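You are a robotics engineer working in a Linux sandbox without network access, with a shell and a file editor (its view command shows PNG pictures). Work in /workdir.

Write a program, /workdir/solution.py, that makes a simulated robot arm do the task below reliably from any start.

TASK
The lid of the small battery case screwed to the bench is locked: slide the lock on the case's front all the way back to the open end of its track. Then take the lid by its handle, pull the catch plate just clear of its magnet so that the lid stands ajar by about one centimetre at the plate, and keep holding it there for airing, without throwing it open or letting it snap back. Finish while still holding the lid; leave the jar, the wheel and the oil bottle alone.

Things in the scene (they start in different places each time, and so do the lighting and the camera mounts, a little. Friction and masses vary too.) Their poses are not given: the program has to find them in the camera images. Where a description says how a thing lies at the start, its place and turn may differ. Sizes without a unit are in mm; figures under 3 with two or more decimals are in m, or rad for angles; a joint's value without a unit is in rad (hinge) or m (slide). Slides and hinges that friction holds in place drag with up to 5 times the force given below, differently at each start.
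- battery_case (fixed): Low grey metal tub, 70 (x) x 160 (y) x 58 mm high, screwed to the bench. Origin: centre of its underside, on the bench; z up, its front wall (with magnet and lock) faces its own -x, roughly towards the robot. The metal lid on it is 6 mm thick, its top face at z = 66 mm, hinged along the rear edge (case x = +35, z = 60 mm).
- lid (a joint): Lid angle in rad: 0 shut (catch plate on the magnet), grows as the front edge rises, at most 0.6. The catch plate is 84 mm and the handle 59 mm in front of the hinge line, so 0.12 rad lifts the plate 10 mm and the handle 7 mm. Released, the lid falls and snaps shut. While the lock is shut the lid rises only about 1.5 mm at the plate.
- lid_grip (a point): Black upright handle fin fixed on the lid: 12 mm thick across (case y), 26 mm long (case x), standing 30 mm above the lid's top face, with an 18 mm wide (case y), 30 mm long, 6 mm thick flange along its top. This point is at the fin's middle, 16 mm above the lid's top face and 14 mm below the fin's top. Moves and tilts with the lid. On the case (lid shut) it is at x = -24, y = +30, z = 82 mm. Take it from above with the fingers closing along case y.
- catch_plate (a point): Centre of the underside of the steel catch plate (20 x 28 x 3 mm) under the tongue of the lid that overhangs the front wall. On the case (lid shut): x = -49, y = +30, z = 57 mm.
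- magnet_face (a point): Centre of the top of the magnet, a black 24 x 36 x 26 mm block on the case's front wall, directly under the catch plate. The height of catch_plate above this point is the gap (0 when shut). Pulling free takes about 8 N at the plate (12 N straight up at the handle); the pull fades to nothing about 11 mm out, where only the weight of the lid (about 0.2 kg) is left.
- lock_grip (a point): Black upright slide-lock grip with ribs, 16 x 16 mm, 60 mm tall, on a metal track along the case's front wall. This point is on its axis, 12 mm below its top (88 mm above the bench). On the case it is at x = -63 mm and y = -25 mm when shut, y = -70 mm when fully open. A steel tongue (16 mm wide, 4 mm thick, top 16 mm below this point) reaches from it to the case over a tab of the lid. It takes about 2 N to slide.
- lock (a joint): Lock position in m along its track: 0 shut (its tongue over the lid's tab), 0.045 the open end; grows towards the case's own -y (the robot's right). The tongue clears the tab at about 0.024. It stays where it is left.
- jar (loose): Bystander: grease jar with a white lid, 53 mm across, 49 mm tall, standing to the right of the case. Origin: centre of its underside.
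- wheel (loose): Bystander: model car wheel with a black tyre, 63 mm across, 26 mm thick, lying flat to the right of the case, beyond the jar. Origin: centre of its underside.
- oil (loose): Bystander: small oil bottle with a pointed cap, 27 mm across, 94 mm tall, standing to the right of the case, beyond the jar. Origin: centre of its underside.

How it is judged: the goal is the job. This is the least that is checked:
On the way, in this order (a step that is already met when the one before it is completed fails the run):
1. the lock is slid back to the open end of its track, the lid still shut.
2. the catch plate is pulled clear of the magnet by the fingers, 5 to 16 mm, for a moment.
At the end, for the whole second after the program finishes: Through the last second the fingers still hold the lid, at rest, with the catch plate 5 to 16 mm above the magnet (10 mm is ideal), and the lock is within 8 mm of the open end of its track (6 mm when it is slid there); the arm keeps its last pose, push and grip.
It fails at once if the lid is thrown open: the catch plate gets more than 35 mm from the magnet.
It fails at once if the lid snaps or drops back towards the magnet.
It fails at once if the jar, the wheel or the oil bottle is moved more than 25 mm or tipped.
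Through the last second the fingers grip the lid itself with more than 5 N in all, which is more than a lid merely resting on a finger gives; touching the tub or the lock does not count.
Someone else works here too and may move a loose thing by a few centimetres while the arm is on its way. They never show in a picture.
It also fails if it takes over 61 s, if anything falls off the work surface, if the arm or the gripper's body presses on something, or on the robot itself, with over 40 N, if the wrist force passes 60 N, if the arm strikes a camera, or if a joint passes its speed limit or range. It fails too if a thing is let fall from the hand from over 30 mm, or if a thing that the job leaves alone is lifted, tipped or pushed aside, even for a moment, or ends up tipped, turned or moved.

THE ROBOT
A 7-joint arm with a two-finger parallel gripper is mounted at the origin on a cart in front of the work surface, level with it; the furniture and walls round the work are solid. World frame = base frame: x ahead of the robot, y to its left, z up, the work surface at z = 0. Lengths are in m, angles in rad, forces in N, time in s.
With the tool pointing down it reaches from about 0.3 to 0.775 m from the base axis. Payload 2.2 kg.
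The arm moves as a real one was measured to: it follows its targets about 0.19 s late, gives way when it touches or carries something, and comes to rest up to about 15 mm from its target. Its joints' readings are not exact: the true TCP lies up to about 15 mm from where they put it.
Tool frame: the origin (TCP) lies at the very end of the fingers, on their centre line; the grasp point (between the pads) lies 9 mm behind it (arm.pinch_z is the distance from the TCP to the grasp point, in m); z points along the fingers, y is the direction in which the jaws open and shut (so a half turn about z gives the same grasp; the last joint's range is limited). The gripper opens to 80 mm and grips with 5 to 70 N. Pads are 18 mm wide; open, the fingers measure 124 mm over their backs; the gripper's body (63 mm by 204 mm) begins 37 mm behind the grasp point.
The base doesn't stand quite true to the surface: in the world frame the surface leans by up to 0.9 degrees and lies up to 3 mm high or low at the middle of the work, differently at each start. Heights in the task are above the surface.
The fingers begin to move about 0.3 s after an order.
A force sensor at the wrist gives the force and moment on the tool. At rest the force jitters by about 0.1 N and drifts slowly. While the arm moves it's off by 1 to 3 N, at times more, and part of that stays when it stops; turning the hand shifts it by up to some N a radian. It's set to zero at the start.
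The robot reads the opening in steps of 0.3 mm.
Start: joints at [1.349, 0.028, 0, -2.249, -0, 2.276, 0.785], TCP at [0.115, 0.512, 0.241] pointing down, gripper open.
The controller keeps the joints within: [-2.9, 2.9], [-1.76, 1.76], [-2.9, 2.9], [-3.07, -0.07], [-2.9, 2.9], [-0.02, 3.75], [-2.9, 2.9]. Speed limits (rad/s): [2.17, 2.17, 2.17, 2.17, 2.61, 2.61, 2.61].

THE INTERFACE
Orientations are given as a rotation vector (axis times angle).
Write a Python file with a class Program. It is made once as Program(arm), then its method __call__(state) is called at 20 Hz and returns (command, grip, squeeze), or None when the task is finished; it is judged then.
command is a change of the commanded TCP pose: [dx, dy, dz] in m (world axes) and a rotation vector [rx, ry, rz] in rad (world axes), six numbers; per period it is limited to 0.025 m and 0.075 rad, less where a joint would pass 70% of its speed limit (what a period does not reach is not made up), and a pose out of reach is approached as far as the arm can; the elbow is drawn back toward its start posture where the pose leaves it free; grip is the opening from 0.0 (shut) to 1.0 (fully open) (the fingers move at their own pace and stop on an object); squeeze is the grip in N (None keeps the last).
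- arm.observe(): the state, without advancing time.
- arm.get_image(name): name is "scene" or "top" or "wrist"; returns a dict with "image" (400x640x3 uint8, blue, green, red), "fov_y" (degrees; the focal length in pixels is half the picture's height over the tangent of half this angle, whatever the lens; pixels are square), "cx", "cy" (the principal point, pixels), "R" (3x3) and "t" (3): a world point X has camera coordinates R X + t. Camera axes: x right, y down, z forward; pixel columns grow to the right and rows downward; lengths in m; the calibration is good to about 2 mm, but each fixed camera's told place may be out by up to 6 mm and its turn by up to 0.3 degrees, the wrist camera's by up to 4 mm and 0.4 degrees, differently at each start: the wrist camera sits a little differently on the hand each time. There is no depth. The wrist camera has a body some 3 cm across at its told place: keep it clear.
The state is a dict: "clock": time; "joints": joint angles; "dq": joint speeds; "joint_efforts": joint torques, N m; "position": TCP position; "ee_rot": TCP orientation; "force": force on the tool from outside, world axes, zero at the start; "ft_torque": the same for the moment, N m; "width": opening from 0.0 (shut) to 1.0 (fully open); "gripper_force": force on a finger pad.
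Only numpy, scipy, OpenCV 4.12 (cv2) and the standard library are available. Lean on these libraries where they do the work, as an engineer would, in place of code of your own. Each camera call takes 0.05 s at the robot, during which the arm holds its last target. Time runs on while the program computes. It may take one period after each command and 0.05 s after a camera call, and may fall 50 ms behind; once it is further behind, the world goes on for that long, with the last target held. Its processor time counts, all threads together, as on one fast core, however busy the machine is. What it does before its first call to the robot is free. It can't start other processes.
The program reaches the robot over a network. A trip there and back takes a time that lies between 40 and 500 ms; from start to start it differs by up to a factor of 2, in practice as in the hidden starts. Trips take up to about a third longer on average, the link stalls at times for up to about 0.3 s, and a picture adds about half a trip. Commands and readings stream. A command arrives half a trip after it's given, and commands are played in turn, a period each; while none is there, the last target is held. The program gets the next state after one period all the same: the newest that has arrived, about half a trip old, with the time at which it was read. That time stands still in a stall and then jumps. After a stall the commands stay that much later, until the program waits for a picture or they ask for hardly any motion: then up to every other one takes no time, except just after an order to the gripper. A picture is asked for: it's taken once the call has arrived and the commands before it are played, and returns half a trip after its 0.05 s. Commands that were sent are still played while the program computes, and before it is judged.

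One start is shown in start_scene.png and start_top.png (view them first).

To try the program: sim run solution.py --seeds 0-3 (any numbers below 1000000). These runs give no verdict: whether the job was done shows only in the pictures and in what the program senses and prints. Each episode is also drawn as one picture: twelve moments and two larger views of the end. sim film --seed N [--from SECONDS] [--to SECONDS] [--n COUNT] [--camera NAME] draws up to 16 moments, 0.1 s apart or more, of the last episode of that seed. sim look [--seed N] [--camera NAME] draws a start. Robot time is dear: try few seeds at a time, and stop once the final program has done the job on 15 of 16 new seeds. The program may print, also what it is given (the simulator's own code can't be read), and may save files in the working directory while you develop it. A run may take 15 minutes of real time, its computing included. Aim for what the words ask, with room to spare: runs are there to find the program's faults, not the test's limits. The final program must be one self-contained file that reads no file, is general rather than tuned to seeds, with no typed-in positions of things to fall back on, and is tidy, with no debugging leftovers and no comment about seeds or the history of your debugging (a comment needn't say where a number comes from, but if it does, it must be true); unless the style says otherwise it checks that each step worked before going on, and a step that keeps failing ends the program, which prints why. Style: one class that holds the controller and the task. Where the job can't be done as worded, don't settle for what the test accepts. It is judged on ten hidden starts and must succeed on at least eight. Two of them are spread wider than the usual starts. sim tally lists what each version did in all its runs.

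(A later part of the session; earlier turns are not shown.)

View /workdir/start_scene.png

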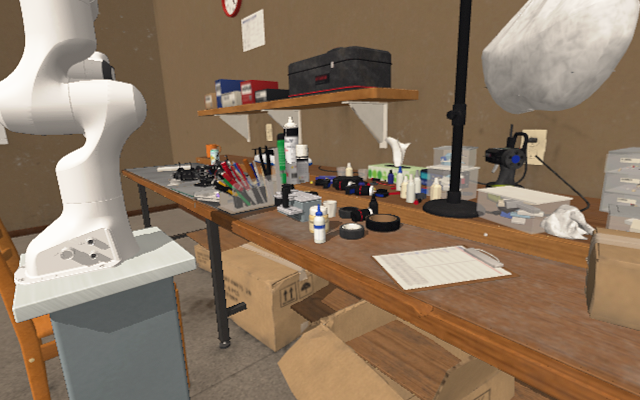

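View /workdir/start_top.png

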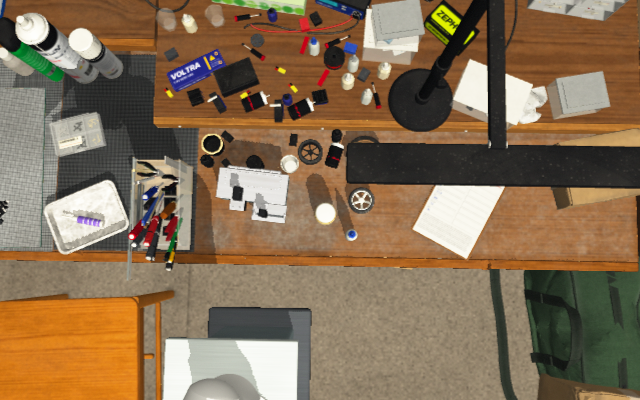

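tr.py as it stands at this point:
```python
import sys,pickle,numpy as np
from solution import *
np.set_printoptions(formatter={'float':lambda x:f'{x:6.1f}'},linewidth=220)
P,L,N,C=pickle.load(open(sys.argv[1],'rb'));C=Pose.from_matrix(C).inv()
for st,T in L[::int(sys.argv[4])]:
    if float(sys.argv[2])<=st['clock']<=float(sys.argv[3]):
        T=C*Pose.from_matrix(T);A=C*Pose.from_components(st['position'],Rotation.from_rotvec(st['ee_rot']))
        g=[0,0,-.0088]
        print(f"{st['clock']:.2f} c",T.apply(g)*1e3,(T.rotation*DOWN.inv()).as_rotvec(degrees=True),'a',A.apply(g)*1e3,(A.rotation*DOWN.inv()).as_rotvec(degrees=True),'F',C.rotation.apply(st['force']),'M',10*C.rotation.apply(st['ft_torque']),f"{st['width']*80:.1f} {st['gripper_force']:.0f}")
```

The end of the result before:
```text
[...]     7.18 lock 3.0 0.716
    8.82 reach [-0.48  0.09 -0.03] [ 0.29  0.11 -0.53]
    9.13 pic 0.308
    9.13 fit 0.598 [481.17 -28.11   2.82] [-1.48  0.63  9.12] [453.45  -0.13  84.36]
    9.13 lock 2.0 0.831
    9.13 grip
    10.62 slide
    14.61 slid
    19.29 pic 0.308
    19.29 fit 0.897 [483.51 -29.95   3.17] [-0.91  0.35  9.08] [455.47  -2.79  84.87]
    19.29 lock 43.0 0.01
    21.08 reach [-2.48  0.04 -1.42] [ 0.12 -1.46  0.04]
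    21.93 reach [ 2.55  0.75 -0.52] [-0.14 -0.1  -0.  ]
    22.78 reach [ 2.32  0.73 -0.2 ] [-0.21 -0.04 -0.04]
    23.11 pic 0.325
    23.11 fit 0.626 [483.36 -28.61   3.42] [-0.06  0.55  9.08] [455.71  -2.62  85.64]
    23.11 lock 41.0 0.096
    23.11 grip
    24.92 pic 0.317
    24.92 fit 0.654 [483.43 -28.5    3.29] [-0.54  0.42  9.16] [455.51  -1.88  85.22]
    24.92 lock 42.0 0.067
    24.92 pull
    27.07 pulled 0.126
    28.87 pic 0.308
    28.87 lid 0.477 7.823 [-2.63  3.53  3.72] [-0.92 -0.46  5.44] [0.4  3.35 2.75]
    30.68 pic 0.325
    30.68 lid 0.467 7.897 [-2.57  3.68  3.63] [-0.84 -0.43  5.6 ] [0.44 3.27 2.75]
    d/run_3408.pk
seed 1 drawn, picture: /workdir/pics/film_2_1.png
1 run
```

```bash
cd /workdir; python3 tr.py d/run_3408.pk 9 17 3; python3 tr.py d/run_3408.pk 22.5 29 2; cat > show.py <<'E'
import sys,pickle,numpy as np,cv2
im=[]
for f in sys.argv[1:]:
    P,L,N,C=pickle.load(open(f,'rb')); im+=[p[1] for p in P if p[0]=='wrist']
while len(im)%3: im.append(im[0]*0)
cv2.imwrite('m.png',np.vstack([np.hstack(im[i:i+3]) for i in range(0,len(im),3)]))
E
python3 show.py d/run_3408.pk
```

View /workdir/m.png

View /workdir/pics/film_2_1.png

```text
9.23 c [ -64.1  -23.2   87.0] [  -0.7   -0.4   -0.1] a [ -65.3  -23.9   88.6] [  -0.7    0.4    0.3] F [  -1.0    0.4    0.3] M [   0.5   -0.1    0.0] 44.0 0
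9.38 c [ -64.1  -23.2   87.0] [  -0.7   -0.4   -0.1] a [ -65.3  -23.9   88.6] [  -0.7    0.4    0.2] F [  -1.2   -0.1    0.3] M [   0.4   -0.1   -0.1] 44.0 0
9.53 c [ -64.1  -23.2   87.0] [  -0.7   -0.4   -0.1] a [ -65.3  -23.8   88.6] [  -0.7    0.3    0.3] F [  -1.1    0.3    0.2] M [   0.4   -0.1    0.0] 44.0 0
9.68 c [ -64.1  -23.2   87.0] [  -0.7   -0.4   -0.1] a [ -65.3  -23.7   88.6] [  -0.7    0.3    0.3] F [  -1.0    0.4    0.2] M [   0.3   -0.1    0.0] 39.2 0
9.83 c [ -64.1  -23.2   87.0] [  -0.7   -0.4   -0.1] a [ -65.3  -23.7   88.5] [  -0.7    0.3    0.2] F [  -0.9    0.3    0.3] M [   0.4   -0.1   -0.0] 25.1 0
9.98 c [ -64.1  -23.2   87.0] [  -0.7   -0.4   -0.1] a [ -65.3  -26.9   88.5] [  -0.7    0.1   -0.2] F [  -1.6   -4.4    2.1] M [ -11.4    3.0    0.4] 15.8 30
10.12 c [ -64.1  -23.2   87.0] [  -0.7   -0.4   -0.1] a [ -65.4  -27.1   88.5] [  -0.7    0.1   -0.2] F [  -0.9   -1.4    1.5] M [  -0.8    0.4    0.6] 15.8 30
10.28 c [ -64.1  -23.2   87.0] [  -0.7   -0.4   -0.1] a [ -65.4  -27.1   88.5] [  -0.7    0.1   -0.2] F [  -1.0   -1.9    1.9] M [  -2.5    1.0    0.7] 15.8 30
10.43 c [ -64.1  -23.2   87.0] [  -0.7   -0.4   -0.1] a [ -65.4  -27.1   88.5] [  -0.7    0.1   -0.2] F [  -1.1   -2.0    2.8] M [  -2.8    1.4    0.7] 15.8 30
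10.58 c [ -64.1  -23.2   87.0] [  -0.7   -0.4   -0.1] a [ -65.4  -27.1   88.5] [  -0.6    0.1   -0.3] F [  -1.4   -2.1    3.1] M [  -2.9    2.1    0.8] 15.8 30
10.73 c [ -64.1  -27.7   87.1] [  -0.7   -0.4   -0.1] a [ -65.4  -27.1   88.5] [  -0.6    0.1   -0.3] F [  -1.6   -2.0    3.5] M [  -3.0    2.6    0.9] 15.8 30
10.87 c [ -64.2  -32.2   87.2] [  -0.7   -0.4   -0.1] a [ -65.4  -27.1   88.5] [  -0.6    0.1   -0.3] F [  -1.9   -1.9    3.7] M [  -3.0    3.1    0.9] 15.8 30
11.02 c [ -64.2  -36.7   87.2] [  -0.7   -0.4   -0.1] a [ -65.4  -27.3   88.5] [  -0.6    0.1   -0.3] F [  -1.8   -0.1    3.9] M [   1.2    3.0    1.0] 15.8 30
11.18 c [ -64.2  -41.2   87.3] [  -0.7   -0.4   -0.1] a [ -65.4  -27.4   88.5] [  -0.5    0.0   -0.3] F [  -1.8    2.2    4.0] M [   6.5    3.1    1.2] 15.8 30
11.33 c [ -64.2  -45.7   87.4] [  -0.7   -0.4   -0.1] a [ -65.4  -27.6   88.5] [  -0.5    0.0   -0.3] F [  -1.8    4.5    4.0] M [  11.6    3.3    1.1] 15.8 30
11.48 c [ -64.2  -50.2   87.5] [  -0.7   -0.4   -0.1] a [ -65.4  -27.7   88.5] [  -0.5    0.0   -0.2] F [  -1.7    6.6    4.1] M [  16.9    3.1    0.6] 15.8 30
11.62 c [ -64.3  -54.7   87.6] [  -0.7   -0.4   -0.1] a [ -65.4  -27.9   88.6] [  -0.4    0.0   -0.1] F [  -1.7    8.2    3.3] M [  20.1    2.7    0.2] 15.8 30
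11.78 c [ -64.3  -59.2   87.7] [  -0.7   -0.4   -0.1] a [ -65.5  -29.9   88.6] [  -0.4   -0.0   -0.1] F [   0.0    8.2   -0.0] M [  20.2   -0.5   -0.0] 15.8 30
11.93 c [ -64.3  -63.7   87.8] [  -0.7   -0.4   -0.1] a [ -65.6  -33.9   88.6] [  -0.5   -0.1   -0.1] F [   0.2    8.0    0.4] M [  20.1   -0.8   -0.1] 15.8 30
12.07 c [ -64.3  -66.4   87.8] [  -0.7   -0.4   -0.1] a [ -65.7  -38.1   88.5] [  -0.5   -0.1   -0.1] F [   0.0    8.0    0.3] M [  20.1   -0.2   -0.1] 15.8 30
12.23 c [ -64.3  -68.2   87.8] [  -0.7   -0.4   -0.1] a [ -65.9  -43.2   88.5] [  -0.5   -0.2   -0.1] F [  -0.5    8.6    0.7] M [  20.3    0.5   -0.1] 15.8 30
12.38 c [ -64.3  -70.0   87.9] [  -0.7   -0.4   -0.1] a [ -66.0  -47.5   88.5] [  -0.5   -0.2   -0.1] F [  -0.4    8.0    0.5] M [  20.4    0.8    0.0] 15.8 30
12.53 c [ -64.3  -71.8   87.9] [  -0.7   -0.4   -0.1] a [ -66.1  -50.2   88.4] [  -0.5   -0.2   -0.1] F [  -0.7    8.1    1.1] M [  20.3    1.3    0.1] 15.8 30
12.68 c [ -64.3  -73.6   87.9] [  -0.7   -0.4   -0.1] a [ -66.2  -51.7   88.4] [  -0.5   -0.3   -0.1] F [  -0.5    8.5    1.5] M [  20.3    1.6    0.0] 15.8 30
12.82 c [ -64.3  -75.4   88.0] [  -0.7   -0.4   -0.1] a [ -66.2  -53.3   88.4] [  -0.5   -0.3   -0.1] F [  -0.9    8.6    1.2] M [  20.3    1.8    0.0] 15.8 30
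12.97 c [ -64.3  -77.2   88.0] [  -0.7   -0.4   -0.1] a [ -66.3  -55.0   88.4] [  -0.5   -0.3   -0.1] F [  -0.6    8.1    1.1] M [  20.4    2.1    0.2] 15.8 30
13.12 c [ -64.4  -79.0   88.1] [  -0.7   -0.4   -0.1] a [ -66.3  -56.8   88.4] [  -0.6   -0.3   -0.1] F [  -0.6    8.4    1.4] M [  20.3    2.4    0.0] 15.8 30
13.28 c [ -64.4  -80.8   88.1] [  -0.7   -0.4   -0.1] a [ -66.4  -58.7   88.4] [  -0.6   -0.4   -0.1] F [  -0.7    8.5    1.3] M [  20.3    2.6    0.3] 15.8 30
13.43 c [ -64.4  -82.6   88.1] [  -0.7   -0.4   -0.1] a [ -66.4  -60.4   88.4] [  -0.6   -0.4   -0.1] F [  -0.7    8.1    1.0] M [  20.3    2.8    0.2] 15.8 30
13.57 c [ -64.4  -84.4   88.2] [  -0.7   -0.4   -0.1] a [ -66.5  -62.1   88.3] [  -0.6   -0.4   -0.1] F [  -1.1    8.3    1.4] M [  20.3    3.1    0.2] 15.8 30
13.72 c [ -64.4  -86.2   88.2] [  -0.7   -0.4   -0.1] a [ -66.5  -63.9   88.3] [  -0.6   -0.4   -0.1] F [  -1.0    8.4    0.8] M [  20.4    3.2    0.2] 15.8 30
13.87 c [ -64.4  -88.0   88.2] [  -0.7   -0.4   -0.1] a [ -66.6  -65.6   88.3] [  -0.6   -0.5   -0.1] F [  -0.8    8.5    1.1] M [  20.2    3.6    0.3] 15.8 30
14.03 c [ -64.4  -89.8   88.3] [  -0.7   -0.4   -0.1] a [ -66.6  -67.6   88.3] [  -0.6   -0.5   -0.1] F [  -1.1    8.5    1.2] M [  20.3    3.8    0.2] 15.8 30
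14.16 c [ -64.4  -91.6   88.3] [  -0.7   -0.4   -0.1] a [ -66.7  -69.0   88.3] [  -0.6   -0.5   -0.1] F [  -1.2    8.5    1.9] M [  20.3    4.0    0.2] 15.8 30
14.32 c [ -64.4  -93.4   88.3] [  -0.7   -0.4   -0.1] a [ -66.7  -71.0   88.3] [  -0.6   -0.5   -0.1] F [  -1.3    8.4    1.5] M [  20.3    3.9    0.3] 15.8 30
14.48 c [ -64.4  -95.2   88.4] [  -0.7   -0.4   -0.1] a [ -66.7  -72.1   88.3] [  -0.6   -0.5   -0.1] F [  -1.9    9.0    1.0] M [  21.0    4.5    0.1] 15.8 30
14.61 c [ -64.4  -95.7   88.4] [  -0.7   -0.4   -0.1] a [ -66.7  -72.2   88.3] [  -0.5   -0.4   -0.0] F [  -2.0   10.0    2.0] M [  23.5    4.6    0.0] 15.8 30
14.78 c [ -64.4  -87.9   88.2] [  -0.7   -0.4   -0.1] a [ -66.7  -72.3   88.3] [  -0.5   -0.4    0.0] F [  -1.6   11.0    2.0] M [  26.4    4.0   -0.2] 15.8 30
14.93 c [ -64.3  -77.4   88.0] [  -0.7   -0.4   -0.1] a [ -66.7  -72.4   88.3] [  -0.4   -0.3    0.0] F [  -2.0   11.7    2.2] M [  27.0    4.2   -0.3] 15.8 30
15.08 c [ -64.3  -72.2   87.9] [  -0.7   -0.4   -0.1] a [ -66.6  -72.2   88.3] [  -0.4   -0.3    0.1] F [  -2.8    8.5    2.1] M [  20.2    6.5   -0.4] 15.8 30
15.23 c [ -64.3  -72.2   87.9] [  -0.7   -0.4   -0.1] a [ -66.6  -72.0   88.3] [  -0.4   -0.3    0.1] F [  -4.1    4.8    2.6] M [  10.8    9.0   -0.6] 15.8 30
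15.38 c [ -64.3  -72.2   87.9] [  -0.7   -0.4   -0.1] a [ -66.6  -71.9   88.2] [  -0.4   -0.3    0.1] F [  -4.3    2.3    3.0] M [   5.4    9.8   -0.7] 15.8 30
15.53 c [ -64.3  -72.2   87.9] [  -0.7   -0.4   -0.1] a [ -66.6  -71.8   88.2] [  -0.4   -0.3    0.1] F [  -4.2    2.3    3.0] M [   5.2    9.8   -0.7] 15.8 30
15.68 c [ -64.3  -72.2   87.9] [  -0.7   -0.4   -0.1] a [ -66.6  -71.8   88.2] [  -0.4   -0.3    0.1] F [  -4.3    2.2    3.2] M [   5.0    9.9   -0.7] 15.8 30
15.83 c [ -64.3  -72.2   87.9] [  -0.7   -0.4   -0.1] a [ -66.6  -71.8   88.2] [  -0.4   -0.3    0.1] F [  -4.3    2.2    3.2] M [   4.8   10.0   -0.7] 15.8 30
15.98 c [ -64.3  -72.2   87.9] [  -0.7   -0.4   -0.1] a [ -66.4  -71.8   88.3] [  -0.4   -0.4    0.1] F [  -0.7    0.2    0.0] M [   0.2   -0.3    0.0] 19.1 0
16.13 c [ -64.3  -72.2   87.9] [  -0.7   -0.4   -0.1] a [ -66.4  -71.8   88.3] [  -0.4   -0.4    0.1] F [  -1.2    0.4    0.1] M [   0.3    0.1   -0.0] 32.9 0
16.28 c [ -64.3  -72.2   87.9] [  -0.7   -0.4   -0.1] a [ -66.4  -71.8   88.3] [  -0.4   -0.4    0.1] F [  -1.1    0.1   -0.1] M [   0.4    0.1   -0.1] 43.2 0
16.43 c [ -64.3  -72.1   88.6] [  -0.8   -0.4   -0.1] a [ -66.4  -71.8   88.3] [  -0.4   -0.4    0.1] F [  -1.0    0.1   -0.1] M [   0.4    0.0    0.0] 44.0 0
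16.58 c [ -64.4  -71.3   97.2] [  -0.8   -0.2   -0.2] a [ -66.4  -71.8   88.3] [  -0.4   -0.4    0.1] F [  -1.1    0.2   -0.0] M [   0.4    0.1    0.0] 44.0 0
16.73 c [ -64.5  -70.1  111.2] [  -0.9    0.0   -0.2] a [ -66.4  -71.8   88.3] [  -0.4   -0.4    0.1] F [  -1.1    0.2    0.2] M [   0.3    0.2   -0.1] 44.0 0
16.88 c [ -64.6  -68.8  125.3] [  -1.0    0.3   -0.2] a [ -65.6  -72.0   88.8] [  -0.5   -0.4    0.2] F [  -1.3    0.3   -0.4] M [   0.5    0.4    0.0] 44.0 0
22.57 c [ -22.6   30.6   79.1] [  -0.8   -0.7   -0.6] a [ -21.7   28.4   81.9] [  -0.6   -0.0   -0.0] F [  -1.0    0.6    0.3] M [   0.4   -0.1   -0.0] 44.0 0
22.68 c [ -22.6   30.6   79.1] [  -0.8   -0.7   -0.6] a [ -21.8   28.4   81.9] [  -0.6   -0.0   -0.0] F [  -0.9    0.3    0.4] M [   0.4   -0.0   -0.1] 44.0 0
22.78 c [ -22.6   30.6   79.1] [  -0.8   -0.7   -0.6] a [ -21.8   28.4   81.8] [  -0.6   -0.0   -0.0] F [  -1.0    0.3    0.4] M [   0.4   -0.1    0.0] 44.0 0
23.21 c [ -22.6   30.6   79.1] [  -0.8   -0.7   -0.6] a [ -21.8   28.4   81.8] [  -0.6   -0.0   -0.0] F [  -0.8    0.5    0.3] M [   0.4   -0.2   -0.0] 44.0 0
23.31 c [ -22.6   30.6   79.1] [  -0.8   -0.7   -0.6] a [ -21.8   28.4   81.8] [  -0.6   -0.0   -0.0] F [  -0.9    0.1    0.2] M [   0.4   -0.1   -0.0] 44.0 0
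23.41 c [ -22.6   30.6   79.1] [  -0.8   -0.7   -0.6] a [ -21.8   28.4   81.8] [  -0.6   -0.0   -0.0] F [  -1.0    0.3    0.4] M [   0.5   -0.1    0.1] 44.0 0
23.50 c [ -22.6   30.6   79.1] [  -0.8   -0.7   -0.6] a [ -21.8   28.4   81.8] [  -0.6   -0.0   -0.0] F [  -1.1    0.5    0.3] M [   0.4   -0.0   -0.0] 44.0 0
23.60 c [ -22.6   30.6   79.1] [  -0.8   -0.7   -0.6] a [ -21.8   28.3   81.9] [  -0.6   -0.0   -0.0] F [  -0.8    0.4    0.3] M [   0.4   -0.1    0.1] 42.7 0
23.71 c [ -22.6   30.6   79.1] [  -0.8   -0.7   -0.6] a [ -21.8   28.3   81.8] [  -0.6   -0.0   -0.0] F [  -0.7    0.4    0.3] M [   0.4   -0.0   -0.0] 33.9 0
23.81 c [ -22.6   30.6   79.1] [  -0.8   -0.7   -0.6] a [ -21.8   28.3   81.8] [  -0.7   -0.0   -0.0] F [  -0.8    0.3    0.4] M [   0.4   -0.0    0.0] 24.4 0
23.90 c [ -22.6   30.6   79.1] [  -0.8   -0.7   -0.6] a [ -21.9   27.8   81.9] [  -0.7   -0.0   -0.1] F [   2.2   -1.4   -8.7] M [  -5.1   -6.4   -0.4] 15.6 60
23.99 c [ -22.6   30.6   79.1] [  -0.8   -0.7   -0.6] a [ -22.1   28.0   80.9] [  -0.7   -0.1   -0.1] F [   2.4    1.1   -4.9] M [   2.9   -8.2    0.2] 11.6 63
24.11 c [ -22.6   30.6   79.1] [  -0.8   -0.7   -0.6] a [ -22.0   28.1   80.8] [  -0.7   -0.1   -0.1] F [  -2.4    0.7    2.0] M [   4.8    1.9   -0.5] 11.6 63
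24.21 c [ -22.6   30.6   79.1] [  -0.8   -0.7   -0.6] a [ -22.0   28.1   80.8] [  -0.7   -0.1   -0.1] F [  -2.3    0.5    2.2] M [   4.7    1.5   -0.6] 11.6 63
24.30 c [ -22.6   30.6   79.1] [  -0.8   -0.7   -0.6] a [ -22.0   28.1   80.8] [  -0.7   -0.1   -0.1] F [  -1.3   -0.2    2.1] M [   2.9    0.5   -0.3] 11.6 63
24.41 c [ -22.6   30.6   79.1] [  -0.8   -0.7   -0.6] a [ -22.0   28.1   80.8] [  -0.7   -0.1   -0.1] F [  -1.8    0.4    2.1] M [   4.2    1.1   -0.3] 11.6 63
24.51 c [ -22.6   30.6   79.1] [  -0.8   -0.7   -0.6] a [ -22.0   28.1   80.8] [  -0.7   -0.1   -0.1] F [  -1.4    0.1    1.8] M [   3.3    0.6   -0.3] 11.6 63
24.60 c [ -22.6   30.6   79.1] [  -0.8   -0.7   -0.6] a [ -22.0   28.1   80.8] [  -0.7   -0.1   -0.1] F [  -2.1    0.3    1.8] M [   3.7    1.3   -0.5] 11.6 63
25.01 c [ -22.5   30.6   79.4] [  -0.8   -0.4   -0.6] a [ -22.0   28.1   80.8] [  -0.7   -0.1   -0.1] F [  -1.9    0.3    2.0] M [   4.4    1.6   -0.5] 11.6 63
25.11 c [ -22.4   30.6   79.8] [  -0.8   -0.1   -0.6] a [ -22.0   28.1   80.8] [  -0.7   -0.1   -0.1] F [  -2.2    0.7    2.5] M [   5.0    1.9   -0.5] 11.6 63
25.22 c [ -22.3   30.6   80.1] [  -0.8    0.3   -0.5] a [ -22.0   28.1   80.8] [  -0.7   -0.1   -0.1] F [  -1.9    0.5    1.9] M [   4.0    1.3   -0.5] 11.6 63
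25.32 c [ -22.2   30.6   80.5] [  -0.8    0.6   -0.5] a [ -22.0   28.1   80.8] [  -0.7   -0.1   -0.1] F [  -2.0    0.7    2.4] M [   4.9    1.7   -0.5] 11.6 63
25.42 c [ -22.0   30.6   80.8] [  -0.8    1.0   -0.5] a [ -22.0   28.1   80.8] [  -0.7   -0.1   -0.1] F [  -2.5    0.7    2.4] M [   5.1    1.7   -0.6] 11.6 63
25.52 c [ -21.9   30.6   81.2] [  -0.8    1.3   -0.5] a [ -22.0   28.1   80.8] [  -0.7   -0.1   -0.1] F [  -2.1    0.5    2.2] M [   4.8    1.5   -0.6] 11.6 63
25.62 c [ -21.8   30.6   81.5] [  -0.8    1.7   -0.5] a [ -22.0   28.1   80.8] [  -0.8   -0.1   -0.1] F [  -1.8    0.5    2.1] M [   4.5    1.2   -0.7] 11.6 63
25.70 c [ -21.6   30.6   81.8] [  -0.8    2.0   -0.5] a [ -22.0   28.1   80.8] [  -0.8   -0.1   -0.0] F [  -1.5   -0.1    1.8] M [   3.8    0.5   -0.8] 11.6 63
25.82 c [ -21.5   30.6   82.2] [  -0.8    2.3   -0.5] a [ -22.0   28.1   80.9] [  -0.8   -0.0   -0.0] F [   0.5   -0.6   -2.3] M [   2.6   -4.7   -0.8] 11.6 63
25.92 c [ -21.4   30.6   82.5] [  -0.8    2.7   -0.5] a [ -22.0   28.1   80.9] [  -0.8    0.1   -0.0] F [   0.4   -0.5   -2.5] M [   2.6   -6.3   -0.9] 11.6 63
26.01 c [ -21.2   30.6   82.9] [  -0.8    3.0   -0.5] a [ -22.1   28.0   80.9] [  -0.8    0.3   -0.0] F [  -0.9    0.4   -1.6] M [   4.6   -5.7   -1.3] 11.6 64
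26.12 c [ -21.1   30.6   83.2] [  -0.8    3.4   -0.5] a [ -22.0   28.0   81.1] [  -0.8    0.5   -0.0] F [  -0.8   -0.1   -1.7] M [   4.1   -6.1   -1.4] 11.6 64
26.22 c [ -21.0   30.6   83.5] [  -0.8    3.7   -0.5] a [ -21.8   27.9   81.5] [  -0.7    0.8   -0.0] F [  -0.3   -0.4   -2.4] M [   2.5   -6.5   -1.2] 11.6 64
26.31 c [ -20.8   30.6   83.9] [  -0.8    4.1   -0.5] a [ -21.7   27.8   81.8] [  -0.7    1.2   -0.0] F [  -0.3   -0.3   -2.0] M [   3.0   -6.3   -1.2] 11.6 64
26.41 c [ -20.7   30.6   84.2] [  -0.8    4.4   -0.5] a [ -21.6   27.8   82.2] [  -0.7    1.5   -0.0] F [  -0.2   -1.0   -2.6] M [   0.9   -7.0   -1.2] 11.6 64
26.52 c [ -20.5   30.6   84.5] [  -0.8    4.8   -0.5] a [ -21.4   27.7   82.7] [  -0.7    1.9   -0.1] F [  -0.5   -0.3   -1.9] M [   2.3   -5.5   -1.3] 11.6 63
26.60 c [ -20.4   30.6   84.9] [  -0.8    5.1   -0.5] a [ -21.3   27.6   83.0] [  -0.7    2.2   -0.1] F [  -0.1   -0.9   -2.4] M [   0.0   -6.6   -1.2] 11.6 63
26.70 c [ -20.2   30.6   85.2] [  -0.8    5.4   -0.5] a [ -21.2   27.6   83.4] [  -0.7    2.5   -0.1] F [  -0.5   -0.9   -1.4] M [   0.1   -5.7   -1.1] 11.6 63
26.80 c [ -20.1   30.6   85.5] [  -0.8    5.8   -0.5] a [ -21.0   27.5   83.8] [  -0.6    2.9   -0.1] F [  -0.5   -1.1   -1.6] M [  -0.1   -5.8   -1.1] 11.6 63
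26.80 c [ -19.9   30.6   85.9] [  -0.8    6.1   -0.5] a [ -21.0   27.5   83.8] [  -0.6    2.9   -0.1] F [  -0.5   -1.1   -1.6] M [  -0.1   -5.8   -1.1] 11.6 63
27.02 c [ -19.8   30.6   86.2] [  -0.8    6.5   -0.5] a [ -20.7   27.3   84.6] [  -0.6    3.6   -0.1] F [   0.3   -1.1   -2.3] M [  -1.9   -6.8   -1.0] 11.6 63
27.12 c [ -19.8   30.6   86.2] [  -0.8    6.5   -0.5] a [ -20.6   27.2   84.9] [  -0.6    3.9   -0.1] F [  -0.7   -0.7   -1.1] M [  -0.6   -4.4   -1.0] 11.6 63
27.21 c [ -19.8   30.6   86.2] [  -0.8    6.5   -0.5] a [ -20.5   27.2   85.0] [  -0.6    4.1   -0.1] F [  -0.3   -1.1   -1.4] M [  -1.4   -5.7   -0.9] 11.6 63
27.32 c [ -19.8   30.6   86.2] [  -0.8    6.5   -0.5] a [ -20.4   27.1   85.4] [  -0.6    4.4   -0.1] F [  -0.0   -1.4   -1.6] M [  -2.4   -5.6   -0.6] 11.6 63
27.41 c [ -19.8   30.6   86.2] [  -0.8    6.5   -0.5] a [ -20.2   27.1   85.7] [  -0.5    4.7   -0.1] F [  -0.1   -1.1   -1.8] M [  -2.9   -5.5   -0.5] 11.6 63
27.50 c [ -19.8   30.6   86.2] [  -0.8    6.5   -0.5] a [ -20.1   27.0   86.0] [  -0.5    5.0   -0.1] F [  -1.0   -1.0   -1.1] M [  -2.4   -3.7   -0.6] 11.6 63
27.62 c [ -19.8   30.6   86.2] [  -0.8    6.5   -0.5] a [ -20.1   27.0   86.1] [  -0.5    5.1   -0.1] F [  -0.2   -1.3   -1.6] M [  -3.3   -4.9   -0.6] 11.6 63
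27.71 c [ -19.8   30.6   86.2] [  -0.8    6.5   -0.5] a [ -20.1   27.0   86.1] [  -0.5    5.1   -0.1] F [  -0.8   -0.8   -0.6] M [  -1.9   -3.8   -0.7] 11.6 63
27.82 c [ -19.8   30.6   86.2] [  -0.8    6.5   -0.5] a [ -20.1   27.0   86.1] [  -0.5    5.1   -0.1] F [  -0.8   -0.8   -0.5] M [  -2.0   -3.9   -0.7] 11.6 63
27.91 c [ -19.8   30.6   86.2] [  -0.8    6.5   -0.5] a [ -20.0   27.0   86.1] [  -0.5    5.1   -0.1] F [  -0.6   -1.0   -1.0] M [  -2.6   -4.3   -0.6] 11.6 63
28.02 c [ -19.8   30.6   86.2] [  -0.8    6.5   -0.5] a [ -20.0   27.0   86.1] [  -0.5    5.1   -0.1] F [  -0.9   -0.9   -0.8] M [  -2.3   -3.8   -0.6] 11.6 63
28.12 c [ -19.8   30.6   86.2] [  -0.8    6.5   -0.5] a [ -20.0   27.0   86.1] [  -0.5    5.1   -0.1] F [  -0.3   -1.3   -1.1] M [  -3.2   -5.0   -0.5] 11.6 63
28.19 c [ -19.8   30.6   86.2] [  -0.8    6.5   -0.5] a [ -20.0   27.0   86.1] [  -0.5    5.1   -0.1] F [  -0.6   -0.8   -0.8] M [  -2.4   -4.1   -0.6] 11.6 63
28.30 c [ -19.8   30.6   86.2] [  -0.8    6.5   -0.5] a [ -20.0   27.0   86.1] [  -0.5    5.1   -0.1] F [  -0.6   -0.9   -0.8] M [  -2.3   -3.8   -0.5] 11.6 63
28.41 c [ -19.8   30.6   86.2] [  -0.8    6.5   -0.5] a [ -20.0   27.0   86.2] [  -0.5    5.1   -0.1] F [  -0.6   -1.0   -0.9] M [  -2.2   -3.5   -0.7] 11.6 63
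28.52 c [ -19.8   30.6   86.2] [  -0.8    6.5   -0.5] a [ -20.0   27.0   86.2] [  -0.5    5.2   -0.1] F [  -0.9   -1.1   -0.5] M [  -2.0   -3.3   -0.7] 11.6 63
28.93 c [ -19.8   30.6   86.2] [  -0.8    6.5   -0.5] a [ -20.0   27.0   86.2] [  -0.5    5.2   -0.1] F [  -0.4   -1.3   -1.0] M [  -3.1   -4.4   -0.5] 11.6 63
29.00 c [ -19.8   30.6   86.2] [  -0.8    6.5   -0.5] a [ -20.0   27.0   86.2] [  -0.5    5.2   -0.1] F [  -0.3   -1.3   -1.0] M [  -3.1   -4.5   -0.6] 11.6 63
```

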